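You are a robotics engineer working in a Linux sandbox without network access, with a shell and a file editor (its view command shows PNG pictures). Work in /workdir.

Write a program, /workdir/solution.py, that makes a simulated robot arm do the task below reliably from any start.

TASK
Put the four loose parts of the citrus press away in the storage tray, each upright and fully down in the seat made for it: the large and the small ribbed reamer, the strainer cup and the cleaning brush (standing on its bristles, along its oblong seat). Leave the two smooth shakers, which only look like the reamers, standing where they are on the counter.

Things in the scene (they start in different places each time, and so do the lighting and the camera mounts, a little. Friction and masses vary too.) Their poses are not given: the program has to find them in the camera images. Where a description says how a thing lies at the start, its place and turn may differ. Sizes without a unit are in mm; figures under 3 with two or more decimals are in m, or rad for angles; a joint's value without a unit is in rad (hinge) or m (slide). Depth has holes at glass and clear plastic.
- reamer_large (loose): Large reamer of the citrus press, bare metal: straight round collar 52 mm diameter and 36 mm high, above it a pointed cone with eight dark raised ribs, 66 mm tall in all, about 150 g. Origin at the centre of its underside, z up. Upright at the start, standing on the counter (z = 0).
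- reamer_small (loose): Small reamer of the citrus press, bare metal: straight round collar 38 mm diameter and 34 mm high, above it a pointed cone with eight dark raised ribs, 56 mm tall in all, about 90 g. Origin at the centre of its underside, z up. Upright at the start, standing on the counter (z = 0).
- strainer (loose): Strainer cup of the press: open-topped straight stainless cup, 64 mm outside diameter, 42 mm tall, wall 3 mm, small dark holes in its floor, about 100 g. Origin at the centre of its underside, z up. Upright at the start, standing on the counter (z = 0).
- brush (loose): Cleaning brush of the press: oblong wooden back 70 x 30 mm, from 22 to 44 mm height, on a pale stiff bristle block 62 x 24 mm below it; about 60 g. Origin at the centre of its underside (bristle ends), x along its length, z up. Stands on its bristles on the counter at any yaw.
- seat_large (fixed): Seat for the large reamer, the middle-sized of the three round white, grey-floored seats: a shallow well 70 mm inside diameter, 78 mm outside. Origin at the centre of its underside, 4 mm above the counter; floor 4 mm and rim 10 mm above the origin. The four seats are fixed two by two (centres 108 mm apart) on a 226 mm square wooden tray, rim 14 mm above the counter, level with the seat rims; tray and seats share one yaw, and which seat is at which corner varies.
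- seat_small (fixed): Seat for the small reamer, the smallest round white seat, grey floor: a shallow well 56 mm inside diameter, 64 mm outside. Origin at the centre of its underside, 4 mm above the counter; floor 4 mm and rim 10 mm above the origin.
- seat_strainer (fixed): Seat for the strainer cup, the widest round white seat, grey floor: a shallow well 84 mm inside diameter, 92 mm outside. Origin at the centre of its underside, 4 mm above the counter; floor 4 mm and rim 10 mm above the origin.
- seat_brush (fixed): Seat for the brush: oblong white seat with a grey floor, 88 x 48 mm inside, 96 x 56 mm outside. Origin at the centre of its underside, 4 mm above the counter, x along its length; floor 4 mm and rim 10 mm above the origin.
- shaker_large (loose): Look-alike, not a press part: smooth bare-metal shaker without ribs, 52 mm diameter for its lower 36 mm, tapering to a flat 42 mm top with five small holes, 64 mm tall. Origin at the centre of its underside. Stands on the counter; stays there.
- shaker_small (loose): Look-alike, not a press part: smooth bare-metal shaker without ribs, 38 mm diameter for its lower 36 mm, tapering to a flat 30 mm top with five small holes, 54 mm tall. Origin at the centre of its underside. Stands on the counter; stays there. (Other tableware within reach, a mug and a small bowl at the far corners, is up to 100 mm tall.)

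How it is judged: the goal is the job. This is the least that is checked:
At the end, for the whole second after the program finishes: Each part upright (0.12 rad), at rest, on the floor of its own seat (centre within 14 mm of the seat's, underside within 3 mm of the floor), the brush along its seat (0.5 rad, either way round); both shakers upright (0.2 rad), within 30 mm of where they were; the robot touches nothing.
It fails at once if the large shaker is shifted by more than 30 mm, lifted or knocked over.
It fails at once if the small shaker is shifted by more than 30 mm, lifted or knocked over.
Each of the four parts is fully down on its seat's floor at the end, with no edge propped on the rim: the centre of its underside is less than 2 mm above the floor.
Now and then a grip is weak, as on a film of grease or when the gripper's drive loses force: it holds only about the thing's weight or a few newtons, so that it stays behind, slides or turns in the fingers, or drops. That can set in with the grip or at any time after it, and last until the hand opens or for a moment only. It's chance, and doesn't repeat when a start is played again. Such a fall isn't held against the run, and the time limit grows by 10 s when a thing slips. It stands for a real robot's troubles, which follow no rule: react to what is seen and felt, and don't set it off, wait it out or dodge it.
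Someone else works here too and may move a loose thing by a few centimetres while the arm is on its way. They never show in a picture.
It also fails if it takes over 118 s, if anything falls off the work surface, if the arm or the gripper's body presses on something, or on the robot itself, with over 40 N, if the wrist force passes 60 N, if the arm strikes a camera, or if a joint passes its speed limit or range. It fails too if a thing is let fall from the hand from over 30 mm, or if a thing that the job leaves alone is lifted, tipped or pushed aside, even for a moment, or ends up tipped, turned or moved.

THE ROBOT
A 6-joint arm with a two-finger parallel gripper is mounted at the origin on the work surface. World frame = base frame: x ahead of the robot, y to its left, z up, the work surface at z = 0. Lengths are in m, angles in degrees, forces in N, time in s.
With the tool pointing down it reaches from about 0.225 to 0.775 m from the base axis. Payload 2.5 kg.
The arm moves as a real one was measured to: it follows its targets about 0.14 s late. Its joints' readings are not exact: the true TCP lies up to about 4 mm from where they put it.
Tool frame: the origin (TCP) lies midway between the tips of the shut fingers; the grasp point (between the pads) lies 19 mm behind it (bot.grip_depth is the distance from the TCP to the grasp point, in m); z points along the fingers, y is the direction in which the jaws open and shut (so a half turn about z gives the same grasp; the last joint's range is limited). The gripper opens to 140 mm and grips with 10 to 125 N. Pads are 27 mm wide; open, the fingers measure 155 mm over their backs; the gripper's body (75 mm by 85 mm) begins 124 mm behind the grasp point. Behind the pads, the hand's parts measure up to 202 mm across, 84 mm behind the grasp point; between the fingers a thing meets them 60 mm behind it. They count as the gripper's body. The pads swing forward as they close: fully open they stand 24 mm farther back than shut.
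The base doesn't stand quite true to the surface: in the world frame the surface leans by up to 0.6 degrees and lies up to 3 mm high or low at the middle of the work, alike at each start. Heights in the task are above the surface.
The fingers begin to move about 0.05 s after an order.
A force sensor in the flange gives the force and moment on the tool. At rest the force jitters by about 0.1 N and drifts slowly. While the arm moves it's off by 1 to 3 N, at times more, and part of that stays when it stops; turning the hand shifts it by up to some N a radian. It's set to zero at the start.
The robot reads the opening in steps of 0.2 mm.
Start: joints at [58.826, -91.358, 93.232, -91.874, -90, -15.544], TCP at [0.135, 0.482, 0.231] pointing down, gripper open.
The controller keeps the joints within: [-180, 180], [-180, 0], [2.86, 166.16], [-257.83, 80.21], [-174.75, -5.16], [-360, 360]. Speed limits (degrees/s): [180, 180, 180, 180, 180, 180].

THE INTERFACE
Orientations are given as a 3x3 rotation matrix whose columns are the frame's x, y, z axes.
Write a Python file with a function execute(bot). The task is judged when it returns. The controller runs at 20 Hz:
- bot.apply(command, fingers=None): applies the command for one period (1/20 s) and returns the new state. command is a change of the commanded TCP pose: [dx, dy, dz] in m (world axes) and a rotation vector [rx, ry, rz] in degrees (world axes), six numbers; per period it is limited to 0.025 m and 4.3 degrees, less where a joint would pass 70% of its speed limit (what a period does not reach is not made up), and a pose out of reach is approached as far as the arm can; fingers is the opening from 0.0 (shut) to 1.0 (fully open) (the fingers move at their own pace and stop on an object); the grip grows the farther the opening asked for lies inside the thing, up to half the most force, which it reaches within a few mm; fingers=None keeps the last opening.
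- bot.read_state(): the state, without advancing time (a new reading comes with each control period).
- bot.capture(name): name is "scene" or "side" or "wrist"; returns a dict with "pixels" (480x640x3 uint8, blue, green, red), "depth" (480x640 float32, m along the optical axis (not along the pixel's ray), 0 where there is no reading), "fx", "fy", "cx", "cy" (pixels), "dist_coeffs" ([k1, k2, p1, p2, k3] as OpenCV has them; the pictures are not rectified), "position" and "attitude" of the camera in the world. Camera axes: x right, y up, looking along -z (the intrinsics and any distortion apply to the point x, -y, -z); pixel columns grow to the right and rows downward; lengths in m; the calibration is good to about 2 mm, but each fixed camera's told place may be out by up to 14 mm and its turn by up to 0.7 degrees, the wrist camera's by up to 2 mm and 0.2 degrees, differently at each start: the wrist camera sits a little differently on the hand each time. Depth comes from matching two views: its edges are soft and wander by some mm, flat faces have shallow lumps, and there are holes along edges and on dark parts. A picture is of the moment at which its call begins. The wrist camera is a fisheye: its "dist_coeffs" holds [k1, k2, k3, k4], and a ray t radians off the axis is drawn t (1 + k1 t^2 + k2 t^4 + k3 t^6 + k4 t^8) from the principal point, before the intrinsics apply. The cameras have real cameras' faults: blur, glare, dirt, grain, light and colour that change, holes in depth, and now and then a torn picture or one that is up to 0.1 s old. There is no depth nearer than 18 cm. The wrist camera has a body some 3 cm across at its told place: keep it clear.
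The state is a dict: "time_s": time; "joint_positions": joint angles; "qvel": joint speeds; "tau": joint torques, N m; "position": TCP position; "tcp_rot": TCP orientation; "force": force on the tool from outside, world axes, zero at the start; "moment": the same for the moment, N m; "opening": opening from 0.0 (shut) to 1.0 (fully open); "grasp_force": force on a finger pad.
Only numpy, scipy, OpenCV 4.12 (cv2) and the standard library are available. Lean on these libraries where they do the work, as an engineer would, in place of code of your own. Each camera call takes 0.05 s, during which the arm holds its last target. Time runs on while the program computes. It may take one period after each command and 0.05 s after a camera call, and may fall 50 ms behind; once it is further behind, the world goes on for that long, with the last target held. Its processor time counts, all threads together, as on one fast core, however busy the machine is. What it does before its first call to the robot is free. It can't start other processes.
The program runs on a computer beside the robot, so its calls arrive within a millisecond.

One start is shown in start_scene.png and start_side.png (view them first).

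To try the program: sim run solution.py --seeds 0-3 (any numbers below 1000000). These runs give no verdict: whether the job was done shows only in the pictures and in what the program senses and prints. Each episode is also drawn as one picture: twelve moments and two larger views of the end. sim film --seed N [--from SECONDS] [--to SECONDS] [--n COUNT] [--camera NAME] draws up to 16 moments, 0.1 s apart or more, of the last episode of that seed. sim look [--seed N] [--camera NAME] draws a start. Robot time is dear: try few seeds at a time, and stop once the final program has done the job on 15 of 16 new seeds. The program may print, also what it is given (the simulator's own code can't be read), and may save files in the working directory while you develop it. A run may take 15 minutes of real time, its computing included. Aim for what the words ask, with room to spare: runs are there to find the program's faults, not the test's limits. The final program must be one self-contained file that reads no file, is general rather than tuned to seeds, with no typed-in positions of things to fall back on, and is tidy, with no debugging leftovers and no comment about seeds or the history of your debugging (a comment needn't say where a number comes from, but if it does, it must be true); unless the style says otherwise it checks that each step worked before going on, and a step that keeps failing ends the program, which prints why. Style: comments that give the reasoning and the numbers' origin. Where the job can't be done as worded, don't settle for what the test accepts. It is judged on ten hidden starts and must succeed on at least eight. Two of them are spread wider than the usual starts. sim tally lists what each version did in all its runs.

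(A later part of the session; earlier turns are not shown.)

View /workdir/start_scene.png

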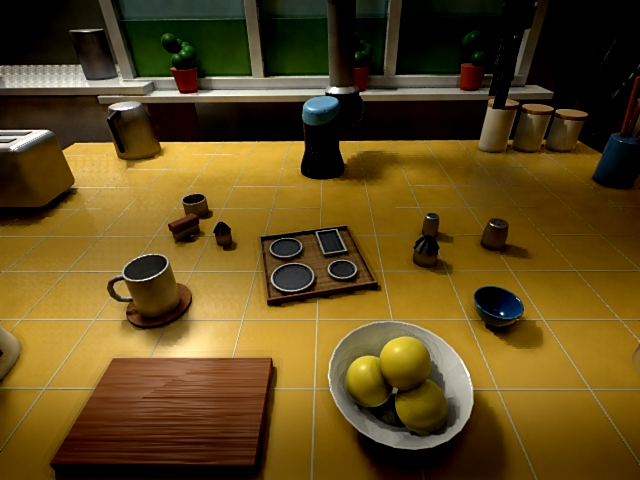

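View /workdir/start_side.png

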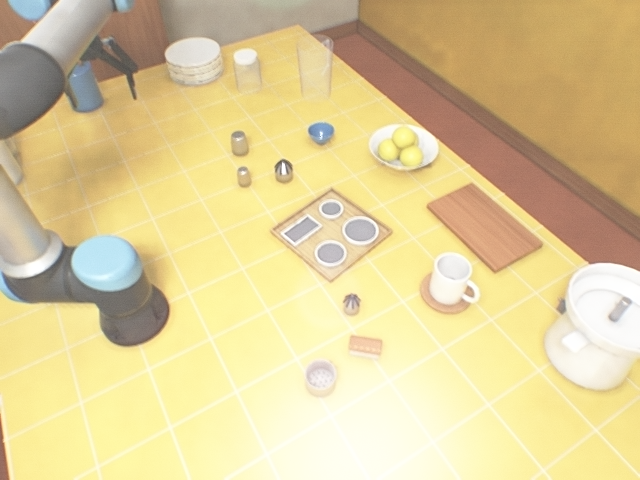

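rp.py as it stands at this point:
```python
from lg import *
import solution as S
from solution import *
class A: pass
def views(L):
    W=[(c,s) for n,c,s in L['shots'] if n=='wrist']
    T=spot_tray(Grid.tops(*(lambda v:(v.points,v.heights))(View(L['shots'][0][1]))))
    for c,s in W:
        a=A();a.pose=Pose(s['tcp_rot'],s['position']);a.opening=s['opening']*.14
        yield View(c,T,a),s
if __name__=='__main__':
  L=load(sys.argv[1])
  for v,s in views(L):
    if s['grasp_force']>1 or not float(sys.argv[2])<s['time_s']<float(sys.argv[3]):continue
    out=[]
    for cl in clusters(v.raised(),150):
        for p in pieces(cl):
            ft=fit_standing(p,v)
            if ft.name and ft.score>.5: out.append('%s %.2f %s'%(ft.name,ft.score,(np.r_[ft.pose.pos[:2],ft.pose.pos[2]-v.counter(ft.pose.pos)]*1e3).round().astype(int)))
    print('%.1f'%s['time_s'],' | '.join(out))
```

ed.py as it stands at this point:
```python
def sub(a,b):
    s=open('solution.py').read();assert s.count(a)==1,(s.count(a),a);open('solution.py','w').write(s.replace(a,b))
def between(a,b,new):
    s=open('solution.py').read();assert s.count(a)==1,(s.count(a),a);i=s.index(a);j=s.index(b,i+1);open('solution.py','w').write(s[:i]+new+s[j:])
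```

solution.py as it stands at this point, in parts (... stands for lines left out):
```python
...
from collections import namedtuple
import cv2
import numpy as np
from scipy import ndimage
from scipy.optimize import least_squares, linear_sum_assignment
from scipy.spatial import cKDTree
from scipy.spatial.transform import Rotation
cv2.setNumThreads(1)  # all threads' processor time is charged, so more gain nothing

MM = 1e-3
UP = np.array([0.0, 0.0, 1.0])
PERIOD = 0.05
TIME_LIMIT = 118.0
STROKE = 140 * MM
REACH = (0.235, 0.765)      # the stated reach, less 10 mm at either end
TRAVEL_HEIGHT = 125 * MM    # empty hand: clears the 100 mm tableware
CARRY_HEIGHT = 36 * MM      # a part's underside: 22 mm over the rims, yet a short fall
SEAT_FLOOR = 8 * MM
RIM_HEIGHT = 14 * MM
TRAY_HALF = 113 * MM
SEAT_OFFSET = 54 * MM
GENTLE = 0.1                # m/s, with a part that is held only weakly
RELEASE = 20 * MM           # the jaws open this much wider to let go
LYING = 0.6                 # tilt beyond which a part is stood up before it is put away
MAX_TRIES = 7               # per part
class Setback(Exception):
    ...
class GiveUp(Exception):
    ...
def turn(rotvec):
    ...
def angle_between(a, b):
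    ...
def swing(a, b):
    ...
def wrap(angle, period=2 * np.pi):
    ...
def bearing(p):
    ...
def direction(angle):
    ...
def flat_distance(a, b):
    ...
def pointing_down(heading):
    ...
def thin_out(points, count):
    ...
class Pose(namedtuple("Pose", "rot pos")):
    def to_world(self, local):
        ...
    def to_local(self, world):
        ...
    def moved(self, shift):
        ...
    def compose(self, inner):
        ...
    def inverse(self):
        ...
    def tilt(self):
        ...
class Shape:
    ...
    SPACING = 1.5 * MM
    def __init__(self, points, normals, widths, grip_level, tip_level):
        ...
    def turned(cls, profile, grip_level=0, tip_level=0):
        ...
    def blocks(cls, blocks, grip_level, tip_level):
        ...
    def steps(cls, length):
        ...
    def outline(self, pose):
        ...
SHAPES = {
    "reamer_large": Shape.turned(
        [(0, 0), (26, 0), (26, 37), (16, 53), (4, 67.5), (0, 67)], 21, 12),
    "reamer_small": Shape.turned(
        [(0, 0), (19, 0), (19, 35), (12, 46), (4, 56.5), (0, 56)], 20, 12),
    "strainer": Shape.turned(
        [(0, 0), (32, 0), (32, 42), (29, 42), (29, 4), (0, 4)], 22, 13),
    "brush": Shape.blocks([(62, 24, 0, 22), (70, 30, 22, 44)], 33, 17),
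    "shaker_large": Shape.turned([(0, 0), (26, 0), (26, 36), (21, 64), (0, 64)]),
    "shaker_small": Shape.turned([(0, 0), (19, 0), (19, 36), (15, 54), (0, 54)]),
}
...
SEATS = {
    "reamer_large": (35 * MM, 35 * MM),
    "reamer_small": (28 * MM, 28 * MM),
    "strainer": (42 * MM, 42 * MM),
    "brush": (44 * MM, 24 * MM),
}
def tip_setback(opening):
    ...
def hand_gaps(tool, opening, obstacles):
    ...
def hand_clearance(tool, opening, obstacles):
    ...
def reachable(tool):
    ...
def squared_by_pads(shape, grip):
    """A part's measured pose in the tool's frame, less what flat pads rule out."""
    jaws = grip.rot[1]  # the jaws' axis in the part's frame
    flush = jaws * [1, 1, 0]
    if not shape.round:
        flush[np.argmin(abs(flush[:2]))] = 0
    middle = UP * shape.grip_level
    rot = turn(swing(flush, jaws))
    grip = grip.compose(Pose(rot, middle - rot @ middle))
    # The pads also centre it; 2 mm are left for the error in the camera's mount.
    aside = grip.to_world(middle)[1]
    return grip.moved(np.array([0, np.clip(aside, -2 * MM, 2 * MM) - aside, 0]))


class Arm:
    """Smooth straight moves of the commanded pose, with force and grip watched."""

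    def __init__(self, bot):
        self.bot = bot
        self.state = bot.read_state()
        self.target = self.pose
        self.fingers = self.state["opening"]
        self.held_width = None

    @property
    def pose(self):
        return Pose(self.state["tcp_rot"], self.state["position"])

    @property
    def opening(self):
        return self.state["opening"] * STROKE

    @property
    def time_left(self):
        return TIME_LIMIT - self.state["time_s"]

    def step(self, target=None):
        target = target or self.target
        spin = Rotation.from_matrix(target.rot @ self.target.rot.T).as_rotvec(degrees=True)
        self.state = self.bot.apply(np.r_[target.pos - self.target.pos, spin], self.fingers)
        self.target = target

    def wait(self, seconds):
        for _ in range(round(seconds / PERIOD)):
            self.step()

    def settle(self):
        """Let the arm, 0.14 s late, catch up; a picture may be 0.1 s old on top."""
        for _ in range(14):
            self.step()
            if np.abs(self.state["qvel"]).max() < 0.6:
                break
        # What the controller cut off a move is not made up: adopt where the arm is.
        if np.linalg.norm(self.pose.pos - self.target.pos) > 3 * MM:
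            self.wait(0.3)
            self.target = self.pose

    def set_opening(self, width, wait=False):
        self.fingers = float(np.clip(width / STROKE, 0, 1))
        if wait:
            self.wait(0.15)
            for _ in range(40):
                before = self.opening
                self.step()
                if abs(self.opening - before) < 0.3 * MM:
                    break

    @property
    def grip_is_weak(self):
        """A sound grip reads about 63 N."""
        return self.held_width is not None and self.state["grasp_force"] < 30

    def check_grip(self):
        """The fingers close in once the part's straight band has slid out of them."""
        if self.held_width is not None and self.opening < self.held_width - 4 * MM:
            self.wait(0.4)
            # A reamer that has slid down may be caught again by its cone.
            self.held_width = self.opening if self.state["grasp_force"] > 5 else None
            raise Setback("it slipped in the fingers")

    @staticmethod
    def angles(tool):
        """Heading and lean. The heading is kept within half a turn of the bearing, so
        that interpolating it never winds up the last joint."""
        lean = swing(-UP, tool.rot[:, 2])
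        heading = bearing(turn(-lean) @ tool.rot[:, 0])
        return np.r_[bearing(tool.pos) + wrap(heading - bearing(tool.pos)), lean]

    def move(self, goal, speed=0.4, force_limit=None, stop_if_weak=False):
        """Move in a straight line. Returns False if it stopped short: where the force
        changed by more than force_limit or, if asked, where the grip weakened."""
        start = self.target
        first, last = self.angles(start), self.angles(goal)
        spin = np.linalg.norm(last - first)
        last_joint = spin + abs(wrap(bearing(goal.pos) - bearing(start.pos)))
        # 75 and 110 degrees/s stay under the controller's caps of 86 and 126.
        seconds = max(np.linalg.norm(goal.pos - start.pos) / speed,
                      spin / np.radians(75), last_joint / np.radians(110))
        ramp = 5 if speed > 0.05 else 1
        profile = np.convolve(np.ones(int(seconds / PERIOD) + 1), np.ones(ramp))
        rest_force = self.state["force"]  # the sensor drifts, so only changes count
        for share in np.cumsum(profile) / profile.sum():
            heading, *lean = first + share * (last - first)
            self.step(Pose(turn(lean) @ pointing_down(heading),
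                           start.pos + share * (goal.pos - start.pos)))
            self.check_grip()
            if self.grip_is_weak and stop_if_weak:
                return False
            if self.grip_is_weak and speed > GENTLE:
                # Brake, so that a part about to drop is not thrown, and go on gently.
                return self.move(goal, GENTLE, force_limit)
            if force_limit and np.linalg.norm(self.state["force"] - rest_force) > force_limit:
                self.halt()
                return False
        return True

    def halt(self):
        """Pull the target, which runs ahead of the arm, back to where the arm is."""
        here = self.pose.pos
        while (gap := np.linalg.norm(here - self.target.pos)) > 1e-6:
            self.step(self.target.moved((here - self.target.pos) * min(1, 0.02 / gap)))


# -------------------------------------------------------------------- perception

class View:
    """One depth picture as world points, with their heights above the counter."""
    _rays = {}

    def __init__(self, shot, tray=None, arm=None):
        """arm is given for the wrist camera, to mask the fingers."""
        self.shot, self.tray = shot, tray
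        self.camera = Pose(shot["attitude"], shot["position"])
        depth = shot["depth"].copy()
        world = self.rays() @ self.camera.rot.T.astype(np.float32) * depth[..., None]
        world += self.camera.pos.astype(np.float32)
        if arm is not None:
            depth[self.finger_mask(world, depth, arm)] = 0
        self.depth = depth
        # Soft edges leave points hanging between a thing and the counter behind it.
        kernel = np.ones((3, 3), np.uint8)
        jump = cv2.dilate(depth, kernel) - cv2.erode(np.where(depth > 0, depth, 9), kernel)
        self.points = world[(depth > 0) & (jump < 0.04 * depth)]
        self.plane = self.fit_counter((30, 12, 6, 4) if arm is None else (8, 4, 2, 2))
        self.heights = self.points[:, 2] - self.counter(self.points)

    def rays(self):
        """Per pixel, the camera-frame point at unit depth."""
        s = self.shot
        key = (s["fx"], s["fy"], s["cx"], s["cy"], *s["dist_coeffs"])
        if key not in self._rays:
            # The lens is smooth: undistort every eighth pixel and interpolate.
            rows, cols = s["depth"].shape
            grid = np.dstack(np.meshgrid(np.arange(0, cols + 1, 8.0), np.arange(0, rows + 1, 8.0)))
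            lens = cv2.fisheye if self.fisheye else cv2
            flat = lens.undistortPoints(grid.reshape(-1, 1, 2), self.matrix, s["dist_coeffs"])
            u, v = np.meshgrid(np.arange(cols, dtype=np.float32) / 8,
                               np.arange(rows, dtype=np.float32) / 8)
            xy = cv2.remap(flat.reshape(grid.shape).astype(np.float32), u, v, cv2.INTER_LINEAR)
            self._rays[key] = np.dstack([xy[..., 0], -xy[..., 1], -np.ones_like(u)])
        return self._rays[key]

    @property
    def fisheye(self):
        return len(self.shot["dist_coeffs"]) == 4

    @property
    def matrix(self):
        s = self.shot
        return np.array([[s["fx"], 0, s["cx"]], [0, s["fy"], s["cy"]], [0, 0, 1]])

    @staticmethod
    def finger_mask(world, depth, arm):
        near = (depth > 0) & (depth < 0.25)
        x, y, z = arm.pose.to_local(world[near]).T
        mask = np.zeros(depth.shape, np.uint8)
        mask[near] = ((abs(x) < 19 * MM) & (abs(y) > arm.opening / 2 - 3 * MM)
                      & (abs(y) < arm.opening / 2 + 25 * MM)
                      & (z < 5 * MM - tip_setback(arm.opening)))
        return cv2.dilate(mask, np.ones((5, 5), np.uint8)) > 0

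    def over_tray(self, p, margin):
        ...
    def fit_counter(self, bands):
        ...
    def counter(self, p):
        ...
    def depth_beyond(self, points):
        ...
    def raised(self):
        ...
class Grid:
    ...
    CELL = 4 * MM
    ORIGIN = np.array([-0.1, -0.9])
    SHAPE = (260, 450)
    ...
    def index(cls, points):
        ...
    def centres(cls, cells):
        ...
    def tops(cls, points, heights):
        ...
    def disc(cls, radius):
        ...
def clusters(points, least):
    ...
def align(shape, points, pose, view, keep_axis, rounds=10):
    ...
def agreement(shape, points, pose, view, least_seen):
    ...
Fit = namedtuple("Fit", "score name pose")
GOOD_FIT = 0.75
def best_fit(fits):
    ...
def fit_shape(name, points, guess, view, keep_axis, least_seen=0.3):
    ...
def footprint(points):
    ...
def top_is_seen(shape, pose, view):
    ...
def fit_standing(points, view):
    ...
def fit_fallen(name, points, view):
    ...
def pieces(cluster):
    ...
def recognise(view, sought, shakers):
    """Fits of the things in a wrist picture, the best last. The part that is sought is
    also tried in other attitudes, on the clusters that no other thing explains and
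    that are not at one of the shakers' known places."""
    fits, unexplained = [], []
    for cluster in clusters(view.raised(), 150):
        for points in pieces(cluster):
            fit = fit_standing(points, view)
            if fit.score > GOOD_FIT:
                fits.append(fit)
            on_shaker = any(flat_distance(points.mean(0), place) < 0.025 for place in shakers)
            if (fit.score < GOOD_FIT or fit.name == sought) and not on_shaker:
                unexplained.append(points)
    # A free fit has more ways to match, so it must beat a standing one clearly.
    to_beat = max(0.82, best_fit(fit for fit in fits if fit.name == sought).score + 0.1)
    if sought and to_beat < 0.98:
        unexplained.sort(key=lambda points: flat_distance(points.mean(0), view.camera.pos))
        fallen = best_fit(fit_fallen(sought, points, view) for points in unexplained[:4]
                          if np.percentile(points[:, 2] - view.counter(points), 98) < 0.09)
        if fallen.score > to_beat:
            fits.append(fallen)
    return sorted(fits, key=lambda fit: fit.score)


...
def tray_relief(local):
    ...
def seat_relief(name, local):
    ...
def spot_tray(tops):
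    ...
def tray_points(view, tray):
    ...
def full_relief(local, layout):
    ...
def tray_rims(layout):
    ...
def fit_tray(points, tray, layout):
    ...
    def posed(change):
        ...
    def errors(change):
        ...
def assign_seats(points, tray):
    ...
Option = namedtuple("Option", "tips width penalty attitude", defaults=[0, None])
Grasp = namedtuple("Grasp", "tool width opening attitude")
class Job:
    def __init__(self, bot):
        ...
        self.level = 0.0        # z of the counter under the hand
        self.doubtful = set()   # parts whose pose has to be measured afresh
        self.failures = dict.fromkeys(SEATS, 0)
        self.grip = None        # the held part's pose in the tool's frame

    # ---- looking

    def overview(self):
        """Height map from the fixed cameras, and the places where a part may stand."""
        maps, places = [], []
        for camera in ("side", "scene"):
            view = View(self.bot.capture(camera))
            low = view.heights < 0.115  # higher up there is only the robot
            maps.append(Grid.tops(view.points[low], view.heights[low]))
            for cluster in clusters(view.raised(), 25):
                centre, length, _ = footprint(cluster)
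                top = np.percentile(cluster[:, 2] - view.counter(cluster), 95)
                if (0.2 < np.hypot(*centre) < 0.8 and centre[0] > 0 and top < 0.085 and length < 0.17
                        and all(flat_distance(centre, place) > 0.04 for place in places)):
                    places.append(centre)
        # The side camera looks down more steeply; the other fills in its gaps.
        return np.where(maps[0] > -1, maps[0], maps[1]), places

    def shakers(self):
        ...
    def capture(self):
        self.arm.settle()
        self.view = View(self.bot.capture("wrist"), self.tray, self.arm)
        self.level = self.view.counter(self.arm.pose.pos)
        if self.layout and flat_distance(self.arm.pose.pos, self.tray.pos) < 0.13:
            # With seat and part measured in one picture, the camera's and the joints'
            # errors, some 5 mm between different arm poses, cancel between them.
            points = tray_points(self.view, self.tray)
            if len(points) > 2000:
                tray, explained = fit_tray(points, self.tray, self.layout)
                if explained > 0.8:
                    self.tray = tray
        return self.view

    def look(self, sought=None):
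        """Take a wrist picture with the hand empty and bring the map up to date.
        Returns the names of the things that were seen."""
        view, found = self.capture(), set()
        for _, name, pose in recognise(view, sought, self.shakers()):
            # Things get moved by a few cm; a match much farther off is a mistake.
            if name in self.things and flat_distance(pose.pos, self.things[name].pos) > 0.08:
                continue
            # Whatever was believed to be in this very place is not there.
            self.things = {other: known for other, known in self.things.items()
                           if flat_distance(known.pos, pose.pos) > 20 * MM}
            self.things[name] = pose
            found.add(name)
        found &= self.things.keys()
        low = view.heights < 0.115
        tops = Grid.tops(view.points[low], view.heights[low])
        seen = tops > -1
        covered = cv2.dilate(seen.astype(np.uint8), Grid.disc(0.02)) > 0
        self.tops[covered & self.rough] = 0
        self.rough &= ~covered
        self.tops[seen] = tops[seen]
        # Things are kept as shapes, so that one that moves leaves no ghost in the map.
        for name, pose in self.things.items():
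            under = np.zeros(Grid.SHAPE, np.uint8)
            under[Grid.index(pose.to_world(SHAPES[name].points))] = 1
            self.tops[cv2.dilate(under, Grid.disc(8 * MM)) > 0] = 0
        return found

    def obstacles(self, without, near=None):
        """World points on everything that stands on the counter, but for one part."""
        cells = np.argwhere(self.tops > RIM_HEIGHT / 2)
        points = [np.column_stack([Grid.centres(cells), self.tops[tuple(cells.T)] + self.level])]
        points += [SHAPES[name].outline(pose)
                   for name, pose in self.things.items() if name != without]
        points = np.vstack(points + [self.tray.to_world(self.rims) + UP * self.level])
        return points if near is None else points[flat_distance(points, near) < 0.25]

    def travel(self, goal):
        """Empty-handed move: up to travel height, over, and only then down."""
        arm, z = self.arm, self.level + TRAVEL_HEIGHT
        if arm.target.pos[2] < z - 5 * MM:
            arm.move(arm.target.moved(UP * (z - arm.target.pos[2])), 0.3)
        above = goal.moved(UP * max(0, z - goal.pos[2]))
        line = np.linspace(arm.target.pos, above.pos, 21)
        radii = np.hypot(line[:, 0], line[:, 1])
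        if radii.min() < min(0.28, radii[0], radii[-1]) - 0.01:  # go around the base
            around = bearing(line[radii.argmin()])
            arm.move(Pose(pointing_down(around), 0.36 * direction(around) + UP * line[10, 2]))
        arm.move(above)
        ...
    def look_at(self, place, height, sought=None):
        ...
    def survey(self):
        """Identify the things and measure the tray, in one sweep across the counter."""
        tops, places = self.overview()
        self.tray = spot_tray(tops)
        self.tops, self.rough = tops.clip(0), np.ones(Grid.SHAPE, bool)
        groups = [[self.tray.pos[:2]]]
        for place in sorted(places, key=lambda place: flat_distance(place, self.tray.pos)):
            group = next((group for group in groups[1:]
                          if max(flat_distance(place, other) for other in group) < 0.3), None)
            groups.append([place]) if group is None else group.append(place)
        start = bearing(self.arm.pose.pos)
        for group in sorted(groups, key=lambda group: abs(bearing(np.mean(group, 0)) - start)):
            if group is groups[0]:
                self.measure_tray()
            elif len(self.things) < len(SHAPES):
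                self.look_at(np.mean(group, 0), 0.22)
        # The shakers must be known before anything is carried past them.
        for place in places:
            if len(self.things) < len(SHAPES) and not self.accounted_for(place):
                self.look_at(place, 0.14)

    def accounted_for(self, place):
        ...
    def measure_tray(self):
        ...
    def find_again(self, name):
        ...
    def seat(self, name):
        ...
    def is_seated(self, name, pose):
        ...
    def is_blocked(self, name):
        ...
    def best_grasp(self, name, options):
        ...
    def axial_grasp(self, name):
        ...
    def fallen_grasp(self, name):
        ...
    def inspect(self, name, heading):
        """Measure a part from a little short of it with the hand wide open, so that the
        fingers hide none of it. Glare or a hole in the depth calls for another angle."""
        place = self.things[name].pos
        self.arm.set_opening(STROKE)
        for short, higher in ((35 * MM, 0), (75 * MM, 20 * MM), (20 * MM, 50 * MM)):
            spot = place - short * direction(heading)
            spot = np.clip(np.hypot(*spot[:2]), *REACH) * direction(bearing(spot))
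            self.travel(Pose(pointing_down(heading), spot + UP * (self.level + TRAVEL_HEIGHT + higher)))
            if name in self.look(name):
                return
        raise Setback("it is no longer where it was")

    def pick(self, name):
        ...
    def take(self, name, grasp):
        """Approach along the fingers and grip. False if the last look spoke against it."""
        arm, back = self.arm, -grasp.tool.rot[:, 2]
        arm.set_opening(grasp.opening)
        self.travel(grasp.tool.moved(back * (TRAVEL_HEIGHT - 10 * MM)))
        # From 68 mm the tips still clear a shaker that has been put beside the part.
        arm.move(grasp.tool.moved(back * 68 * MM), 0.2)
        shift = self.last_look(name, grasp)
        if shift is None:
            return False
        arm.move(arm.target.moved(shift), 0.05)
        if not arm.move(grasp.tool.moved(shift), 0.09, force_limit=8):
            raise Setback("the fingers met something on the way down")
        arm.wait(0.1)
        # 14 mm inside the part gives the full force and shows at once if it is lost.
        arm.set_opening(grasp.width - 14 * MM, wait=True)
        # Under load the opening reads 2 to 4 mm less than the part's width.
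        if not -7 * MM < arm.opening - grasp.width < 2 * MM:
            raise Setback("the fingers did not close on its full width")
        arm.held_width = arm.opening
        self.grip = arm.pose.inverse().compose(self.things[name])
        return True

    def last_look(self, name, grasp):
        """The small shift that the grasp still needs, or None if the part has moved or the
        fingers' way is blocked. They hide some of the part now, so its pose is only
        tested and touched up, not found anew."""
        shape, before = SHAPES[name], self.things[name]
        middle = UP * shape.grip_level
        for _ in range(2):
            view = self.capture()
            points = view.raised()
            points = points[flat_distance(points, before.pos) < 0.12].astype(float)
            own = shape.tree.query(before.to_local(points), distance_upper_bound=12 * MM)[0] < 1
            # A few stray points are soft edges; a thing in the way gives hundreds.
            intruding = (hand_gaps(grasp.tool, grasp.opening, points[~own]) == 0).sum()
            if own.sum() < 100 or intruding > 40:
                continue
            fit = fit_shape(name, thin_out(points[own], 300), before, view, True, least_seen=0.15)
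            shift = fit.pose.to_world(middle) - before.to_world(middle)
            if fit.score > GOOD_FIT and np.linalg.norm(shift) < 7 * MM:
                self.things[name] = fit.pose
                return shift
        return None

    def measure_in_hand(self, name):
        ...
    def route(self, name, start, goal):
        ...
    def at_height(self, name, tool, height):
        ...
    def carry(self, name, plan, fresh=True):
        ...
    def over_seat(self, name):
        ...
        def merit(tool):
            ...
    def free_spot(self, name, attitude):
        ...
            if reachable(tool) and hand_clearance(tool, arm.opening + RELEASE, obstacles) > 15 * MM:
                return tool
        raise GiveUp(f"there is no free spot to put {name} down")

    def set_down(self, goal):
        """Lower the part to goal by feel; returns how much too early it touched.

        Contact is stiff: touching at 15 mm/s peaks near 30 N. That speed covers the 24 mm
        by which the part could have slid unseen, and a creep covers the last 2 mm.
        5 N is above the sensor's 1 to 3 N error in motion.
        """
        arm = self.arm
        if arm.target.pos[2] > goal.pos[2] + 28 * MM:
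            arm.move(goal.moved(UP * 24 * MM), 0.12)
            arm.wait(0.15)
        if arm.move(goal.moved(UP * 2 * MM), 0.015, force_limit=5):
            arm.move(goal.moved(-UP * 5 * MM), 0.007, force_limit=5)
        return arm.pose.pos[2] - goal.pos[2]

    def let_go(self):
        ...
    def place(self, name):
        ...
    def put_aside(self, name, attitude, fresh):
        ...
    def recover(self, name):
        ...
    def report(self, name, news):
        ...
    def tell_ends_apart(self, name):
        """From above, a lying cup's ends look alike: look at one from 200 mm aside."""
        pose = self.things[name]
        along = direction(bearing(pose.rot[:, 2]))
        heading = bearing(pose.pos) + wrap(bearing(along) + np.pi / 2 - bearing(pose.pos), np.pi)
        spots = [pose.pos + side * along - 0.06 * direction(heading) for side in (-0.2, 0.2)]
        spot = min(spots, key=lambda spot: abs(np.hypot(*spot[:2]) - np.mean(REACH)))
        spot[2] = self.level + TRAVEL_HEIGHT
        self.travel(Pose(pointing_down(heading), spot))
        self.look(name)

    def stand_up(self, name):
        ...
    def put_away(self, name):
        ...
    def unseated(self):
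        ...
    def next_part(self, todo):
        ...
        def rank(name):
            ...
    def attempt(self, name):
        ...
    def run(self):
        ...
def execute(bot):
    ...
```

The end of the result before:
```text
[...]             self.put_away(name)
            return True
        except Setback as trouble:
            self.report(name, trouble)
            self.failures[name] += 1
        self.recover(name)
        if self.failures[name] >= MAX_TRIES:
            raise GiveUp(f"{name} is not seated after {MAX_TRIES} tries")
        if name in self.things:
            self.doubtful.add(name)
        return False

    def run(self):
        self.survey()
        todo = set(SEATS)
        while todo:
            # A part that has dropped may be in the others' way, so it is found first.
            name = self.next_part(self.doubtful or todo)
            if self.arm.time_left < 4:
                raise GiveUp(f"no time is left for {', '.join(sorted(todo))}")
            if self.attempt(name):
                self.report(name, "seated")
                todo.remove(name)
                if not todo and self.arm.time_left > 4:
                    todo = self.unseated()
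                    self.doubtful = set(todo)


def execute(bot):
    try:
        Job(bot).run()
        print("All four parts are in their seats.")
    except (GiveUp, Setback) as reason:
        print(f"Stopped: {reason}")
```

```bash
cd /workdir; cat > gh.py <<'E'
from rp import *
L=load('_325');T=[]
for v,s in views(L):
    if s['position'][2]<.115 or not 33<s['time_s']<47.5:continue
    low=v.heights<.115;t=Grid.tops(v.points[low],v.heights[low])[80:220,130:290]
    im=cv2.applyColorMap(np.clip((t)/.07*255,0,255).astype('u1'),cv2.COLORMAP_TURBO);im[t==-1]=0;im=cv2.resize(im,None,fx=4,fy=4,interpolation=0);cv2.putText(im,'%.1f'%s['time_s'],(5,20),0,.7,(255,255,255),2);T.append(im)
cv2.imwrite('a.png',np.hstack(T[-3:]))
E
python3 gh.py; awk '/^seed 28:/,0' out2.txt | sed -n 20,36p
```

View /workdir/a.png

```text
      [37.1] route h 36
      [37.8] measure_in_hand [-0.2, 0.2, 10.7] tilt 0.00 sc 1.00 w 60.2 F 64
      [40.9] measure_in_hand [-0.2, 0.2, 10.8] tilt 0.00 sc 1.00 w 60.2 F 64
      [43.7] set_down early -1.0
      [45.5] place off [-0.9, -0.4, -0.1] yaw -0.00
     45.5 s  strainer: seated
      [47.7] last_look reamer_large [-0.8, -0.0, -0.6] 0.94 open 78 room 88.9 tilt 0.00
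     49.2 s  reamer_large: there is no room for the hand at its seat
      [49.2] route h 36
      [49.9] measure_in_hand [-0.4, -0.3, 9.9] tilt 0.00 sc 0.95 w 48.2 F 63
      [50.3] measure_in_hand [-0.6, -0.3, 9.9] tilt 0.00 sc 0.96 w 48.2 F 63
      [52.7] set_down early 0.6
      [54.9] find_again [468.0, -210.0, 6.1] tilt 0.00
      [56.8] last_look reamer_large [-1.1, -0.2, -0.3] 0.95 open 78 room 84.4 tilt 0.00
      [58.2] route h 36
      [59.0] measure_in_hand [-0.3, -0.4, 10.1] tilt 0.00 sc 0.96 w 48.4 F 62
      [61.7] measure_in_hand [-0.1, -0.3, 10.2] tilt 0.00 sc 0.98 w 48.4 F 62
```

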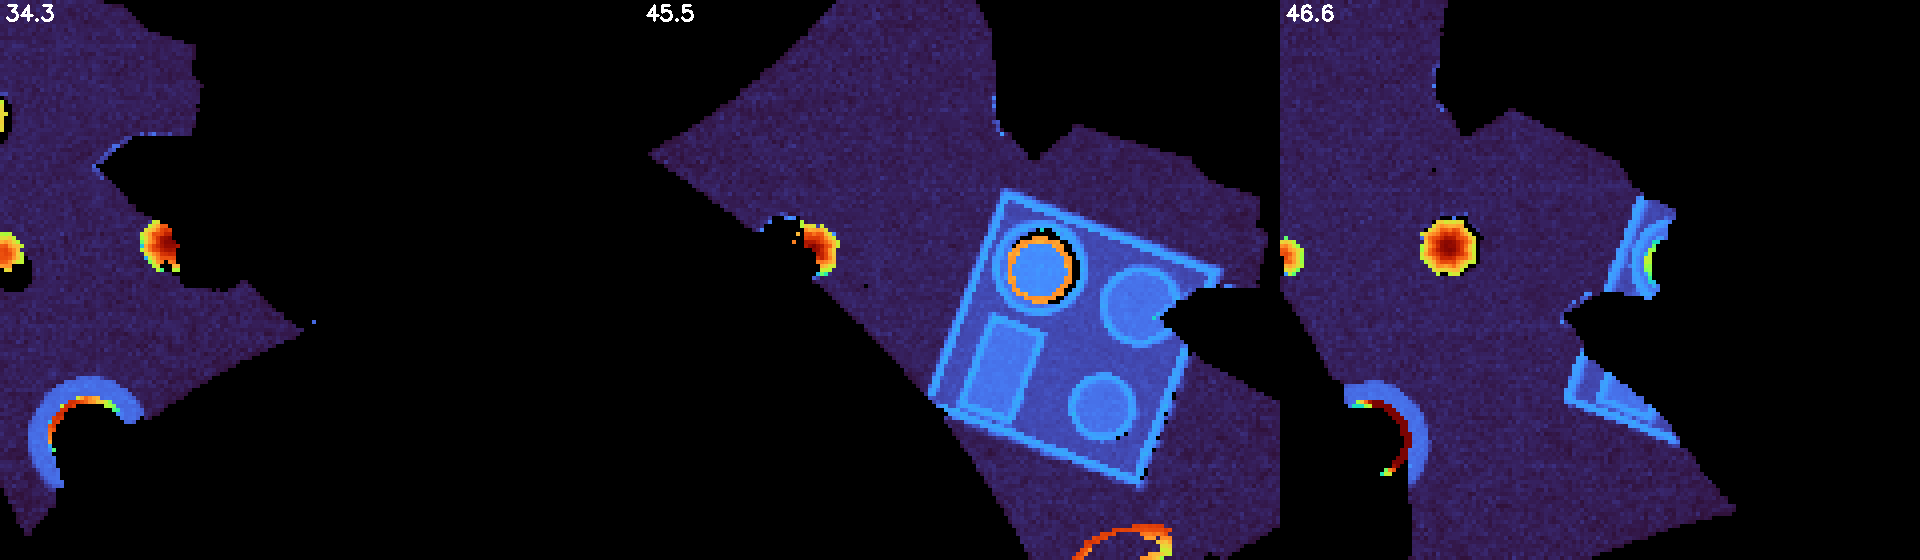

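```bash
cd /workdir; cat > e7.py <<'E'
from ed import *
sub("REACH = (0.235, 0.765)      # the stated reach, less 10 mm at either end","REACH = (0.225, 0.775)")
sub('''            depth[self.finger_mask(world, depth, arm)] = 0
''','''            depth[self.hand_mask(world, depth, arm)] = 0
''')
sub('''    def finger_mask(world, depth, arm):
''','''    def hand_mask(world, depth, arm):
        """The pads, and the soft edge of the wide hole that the rest of the hand leaves."""
''')
sub('''        return cv2.dilate(mask, np.ones((5, 5), np.uint8)) > 0
''','''        mask |= cv2.morphologyEx((depth == 0).astype(np.uint8), cv2.MORPH_OPEN,
                                 np.ones((25, 25), np.uint8))
        return cv2.dilate(mask, np.ones((7, 7), np.uint8)) > 0
''')
sub("to mask the fingers.","to mask the hand.")
between("    @staticmethod\n    def angles","    def move(self",'''    def angles(self, tool):
        """Heading and lean to move to. A small turn goes the short way; a large one ends
        within half a turn of the bearing, so that the last joint never winds up."""
        lean = swing(-UP, tool.rot[:, 2])
        change = wrap(bearing(turn(-lean) @ tool.rot[:, 0]) - self.heading)
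        heading = self.heading + change
        if abs(change) > 1:
            heading = bearing(tool.pos) + wrap(heading - bearing(tool.pos))
        return np.r_[heading, lean]

''')
sub('''        self.fingers = self.state["opening"]
''','''        self.heading = bearing(self.target.rot[:, 0])  # of the target, counted through ±pi
        self.fingers = self.state["opening"]
'''.replace("±pi","full turns"))
sub('''            heading, *lean = first + share * (last - first)
            self.step(Pose(turn(lean) @ pointing_down(heading),''','''            self.heading, *lean = first + share * (last - first)
            self.step(Pose(turn(lean) @ pointing_down(self.heading),''')
sub("            view = View(self.bot.capture(camera))\n","            view = self.picture(camera)\n")
sub('''        self.view = View(self.bot.capture("wrist"), self.tray, self.arm)
''','''        self.view = self.picture("wrist")
''')
sub('''    def overview(self):''','''    def picture(self, camera):
        for _ in range(5):
            try:
                return View(self.bot.capture(camera), self.tray, self.arm if camera == "wrist" else None)
            except Setback:
                self.arm.wait(0.1)
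        raise Setback(f"the {camera} camera gives no usable depth")

    def overview(self):''')
between("        view, found = self.capture(), set()","    def obstacles(",'''        view, found = self.capture(), set()
        for _, name, pose in recognise(view, sought, self.shakers()):
            # Things get moved by a few cm; a match much farther off is a mistake.
            jumped = name in self.things and flat_distance(pose.pos, self.things[name].pos) > 0.08
            displaced = {other for other, known in self.things.items()
                         if flat_distance(known.pos, pose.pos) < 20 * MM}
            if jumped or name in found or displaced & found:
                continue
            for other in displaced:  # believed to be in this very place, but it is not
                del self.things[other]
            self.things[name] = pose
            found.add(name)
        self.update_map(view)
        return found

    def update_map(self, view):
        # Something tall stays until the camera sees through its top: a picture that shows
        # only the mug's foot must not make it lower.
        cells = np.argwhere(self.tops > RIM_HEIGHT + 4 * MM)
        crests = np.column_stack([Grid.centres(cells), self.tops[tuple(cells.T)] - 3 * MM])
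        crests[:, 2] += view.counter(crests)
        near = flat_distance(crests, view.camera.pos) < 0.5
        gone = np.zeros(len(cells), bool)
        if near.any():
            gone[near] = view.depth_beyond(crests[near]) > 8 * MM
        kept = np.zeros(Grid.SHAPE, bool)
        kept[tuple(cells[~gone].T)] = True

        low = view.heights < TALLEST
        tops = Grid.tops(view.points[low], view.heights[low])
        seen = tops > -1
        stale = self.rough & (cv2.dilate(seen.astype(np.uint8), Grid.disc(0.02)) > 0)
        stale[tuple(cells.T)] = True
        stale = (stale | seen) & ~kept
        self.tops[stale] = 0
        self.rough &= ~stale
        self.tops = np.maximum(self.tops, tops)

        # Things are kept as shapes, so that one that moves leaves no ghost in the map.
        under = np.zeros(Grid.SHAPE, np.uint8)
        for name, pose in self.things.items():
            under[Grid.index(pose.to_world(SHAPES[name].points))] = 1
        self.tops[cv2.dilate(under, Grid.disc(8 * MM)) > 0] = 0
        self.tops[(cv2.dilate(under, Grid.disc(25 * MM)) > 0) & self.rough & (tops < 0.018)] = 0

''')
sub("            low = view.heights < 0.115  # higher up there is only the robot\n","            low = view.heights < TALLEST\n")
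sub("TRAVEL_HEIGHT = 125","TALLEST = 115 * MM          # higher up there is only the robot\nTRAVEL_HEIGHT = 125")
sub("(tops < 0.018)]","(tops < RIM_HEIGHT)]")
sub("the best last.","the best first.")
sub("return sorted(fits, key=lambda fit: fit.score)","return sorted(fits, key=lambda fit: -fit.score)")
sub('''        shift = self.last_look(name, grasp)
        if shift is None:
            return False
        arm.move(arm.target.moved(shift), 0.05)
        if not arm.move(grasp.tool.moved(shift), 0.09, force_limit=8):
''','''        # The joints' errors change with the arm's pose, most when the hand leans: a
        # correction of more than 5 mm is checked by looking again.
        for _ in range(3):
            shift = self.last_look(name, grasp)
            if shift is None:
                return False
            grasp = grasp._replace(tool=grasp.tool.moved(shift))
            arm.move(arm.target.moved(shift), 0.05)
            if np.linalg.norm(shift) < 5 * MM:
                break
        else:
            return False
        if not arm.move(grasp.tool, 0.09, force_limit=8):
''')
sub("np.linalg.norm(shift) < 7 * MM","np.linalg.norm(shift) < 15 * MM")
sub('''        self.look(name)

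    def stand_up''','''        self.look(name)
        self.things.setdefault(name, pose)

    def stand_up''')
sub("            groups.append([place]) if group is None else group.append(place)\n",'''            if group is None:
                groups.append([place])
            else:
                group.append(place)
''')
sub("touching at 15 mm/s peaks near 30 N. That speed covers the 24 mm\n        by which","touching at 20 mm/s was seen to peak at 35 N. So 15 mm/s covers\n        the 24 mm by which")
sub("the part could have slid unseen, and a creep covers the last 2 mm.\n        5 N","the part could have slid unseen, and a creep the last 2 mm.\n        5 N")
E
python3 e7.py; rm logs/*; (cat solution.py hook.py lay.py; echo "NAMES=['strainer']") > dev.py; sim run dev.py --seeds 27 > out2.txt 2>&1; grep -vE "measure_in|route|set_down|drawn|printed|place off|survey all" out2.txt;  cat solution.py hook.py > dev.py; sim run dev.py --seeds 30-37 > out.txt 2>&1; grep -vE "last_look|measure_in|route|set_down|drawn|printed|place off|survey all|seated$" out.txt; grep -o "route h.*" out.txt | sort | uniq -c;  grep -o "room [0-9.]*" out.txt | sort -k2 -n | head -5; grep -o "off.*" out.txt
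```

```text
seed 27: ran (87.12 s, 1.92 s of it while the program computed)
  peaks (forces smoothed over 0.04 s; joint_speed as a share of its limit): {'wrist_N': 12.12, 'joint_speed': 0.67}; upsets: ['reamer_large was moved 32 mm at 4.9 s']
    log 1799223787_499
      [9.5] last_look strainer [-1.3, -0.7, 1.0] 0.98 open 90 room 47.5 tilt 0.00
      LAID strainer 18.025
      [20.0] find_again [488.5, 289.1, 35.1] tilt 1.58
     20.7 s  strainer: it lies on its side or its top; turning it
      [24.8] last_look strainer [-5.2, -4.4, -2.7] 1.00 open 90 room 40.7 tilt 1.58
      [25.3] last_look strainer [-0.0, -0.0, 0.1] 0.98 open 90 room 40.1 tilt 1.58
      [37.1] last_look strainer [-0.6, -0.6, 0.2] 0.97 open 90 room 54.2 tilt 0.00
     45.6 s  strainer: seated
      [48.3] last_look reamer_small [-0.1, -0.0, -0.5] 0.99 open 64 room 33.7 tilt 0.00
     56.7 s  reamer_small: seated
      [59.6] last_look brush [2.0, -1.1, 0.0] 0.98 open 56 room 154.6 tilt 0.00
     71.3 s  brush: seated
      [73.9] last_look reamer_large [-0.2, 0.1, -0.2] 0.95 open 78 room 22.8 tilt 0.00
     84.3 s  reamer_large: seated
    All four parts are in their seats.
1 run
seed 30: ran (58.3 s, 0.8 s of it while the program computed)
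  peaks (forces smoothed over 0.04 s; joint_speed as a share of its limit): {'wrist_N': 13.71, 'joint_speed': 0.4}
    log 1799223929_769
    All four parts are in their seats.
seed 31: ran (61.39 s, 0.99 s of it while the program computed)
  peaks (forces smoothed over 0.04 s; joint_speed as a share of its limit): {'wrist_N': 12.74, 'joint_speed': 0.44}; upsets: ['reamer_large was moved 18 mm at 4.4 s']
    log 1799223929_272
     44.1 s  brush: the grip is weak; it is put back to be gripped anew
      [46.5] find_again [398.2, -370.6, 7.7] tilt 0.00
    All four parts are in their seats.
seed 32: ran (55.33 s, 0.93 s of it while the program computed)
  peaks (forces smoothed over 0.04 s; joint_speed as a share of its limit): {'wrist_N': 15.44, 'joint_speed': 0.38}
    log 1799223929_454
    All four parts are in their seats.
seed 33: ran (62.85 s, 0.85 s of it while the program computed)
  peaks (forces smoothed over 0.04 s; joint_speed as a share of its limit): {'wrist_N': 15.17, 'joint_speed': 0.43}; upsets: ['reamer_large was moved 18 mm at 6.6 s']
    log 1799223929_623
     46.1 s  brush: the grip is weak; it is put back to be gripped anew
      [48.2] find_again [301.7, -380.4, 7.5] tilt 0.00
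    All four parts are in their seats.
seed 34: ran (52.78 s, 0.97 s of it while the program computed)
  peaks (forces smoothed over 0.04 s; joint_speed as a share of its limit): {'wrist_N': 12.15, 'joint_speed': 0.3}
    log 1799224023_709
    All four parts are in their seats.
seed 35: ran (62.89 s, 0.89 s of it while the program computed)
  peaks (forces smoothed over 0.04 s; joint_speed as a share of its limit): {'wrist_N': 13.09, 'joint_speed': 0.57}; upsets: ['reamer_large was moved 22 mm at 3.6 s']
    log 1799224025_648
     44.9 s  strainer: it slipped in the fingers
      [46.5] find_again [392.8, 455.3, 3.6] tilt 0.00
    All four parts are in their seats.
seed 36: ran (56.38 s, 0.82 s of it while the program computed)
  peaks (forces smoothed over 0.04 s; joint_speed as a share of its limit): {'wrist_N': 15.13, 'joint_speed': 0.46}
    log 1799224027_121
    All four parts are in their seats.
seed 37: ran (57.35 s, 1.1 s of it while the program computed)
  peaks (forces smoothed over 0.04 s; joint_speed as a share of its limit): {'wrist_N': 10.9, 'joint_speed': 0.51}
    log 1799224032_381
    All four parts are in their seats.
8 run
     26 route h 36
      2 route h 38
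      2 route h 39
      1 route h 63
      2 route h 64
      1 route h 79
      1 route h 81
room 17.4
room 17.9
room 20.0
room 20.5
room 23.5
off [0.6, 0.3, 0.1] yaw 0.00
off [0.7, -0.3, -0.2] yaw -0.00
off [-0.7, -1.9, -0.2] yaw 0.07
off [-0.5, 0.0, 0.8] yaw 0.00
off [-0.4, 0.2, 0.7] yaw 0.00
off [0.1, 0.1, -0.2] yaw 0.00
off [1.0, -0.1, -0.2] yaw -0.00
off [-0.6, -3.3, -0.2] yaw 0.02
off [-1.3, -0.1, 0.5] yaw -0.00
off [0.4, 0.6, 0.0] yaw -0.01
off [0.5, 0.1, -0.2] yaw 0.00
off [0.8, -0.1, 0.9] yaw -0.00
off [-0.9, 0.8, 0.2] yaw -0.00
off [0.7, 0.1, -0.3] yaw -0.00
off [0.3, 0.4, 0.7] yaw -0.00
off [0.5, 1.5, -0.2] yaw -0.02
off [0.3, -0.0, 0.4] yaw -0.00
off [0.2, 0.2, 0.0] yaw -0.00
off [-1.4, 2.6, -0.2] yaw 0.03
off [0.6, 0.0, 0.8] yaw 0.00
off [0.1, -0.1, 0.5] yaw 0.00
off [-0.9, -3.0, -0.3] yaw 0.01
off [-0.0, 0.0, 0.7] yaw 0.00
off [-0.0, 0.7, -0.4] yaw 0.00
off [-0.0, -0.7, -0.3] yaw 0.00
off [-0.0, 0.0, 0.7] yaw 0.00
off [1.0, 0.1, -0.0] yaw -0.00
off [-0.3, -0.2, 0.5] yaw 0.00
off [-0.7, 1.6, -0.2] yaw -0.06
off [-0.1, 0.1, -0.4] yaw -0.00
off [0.3, -0.4, 0.7] yaw -0.00
off [-0.9, -0.4, -0.1] yaw -0.00
```

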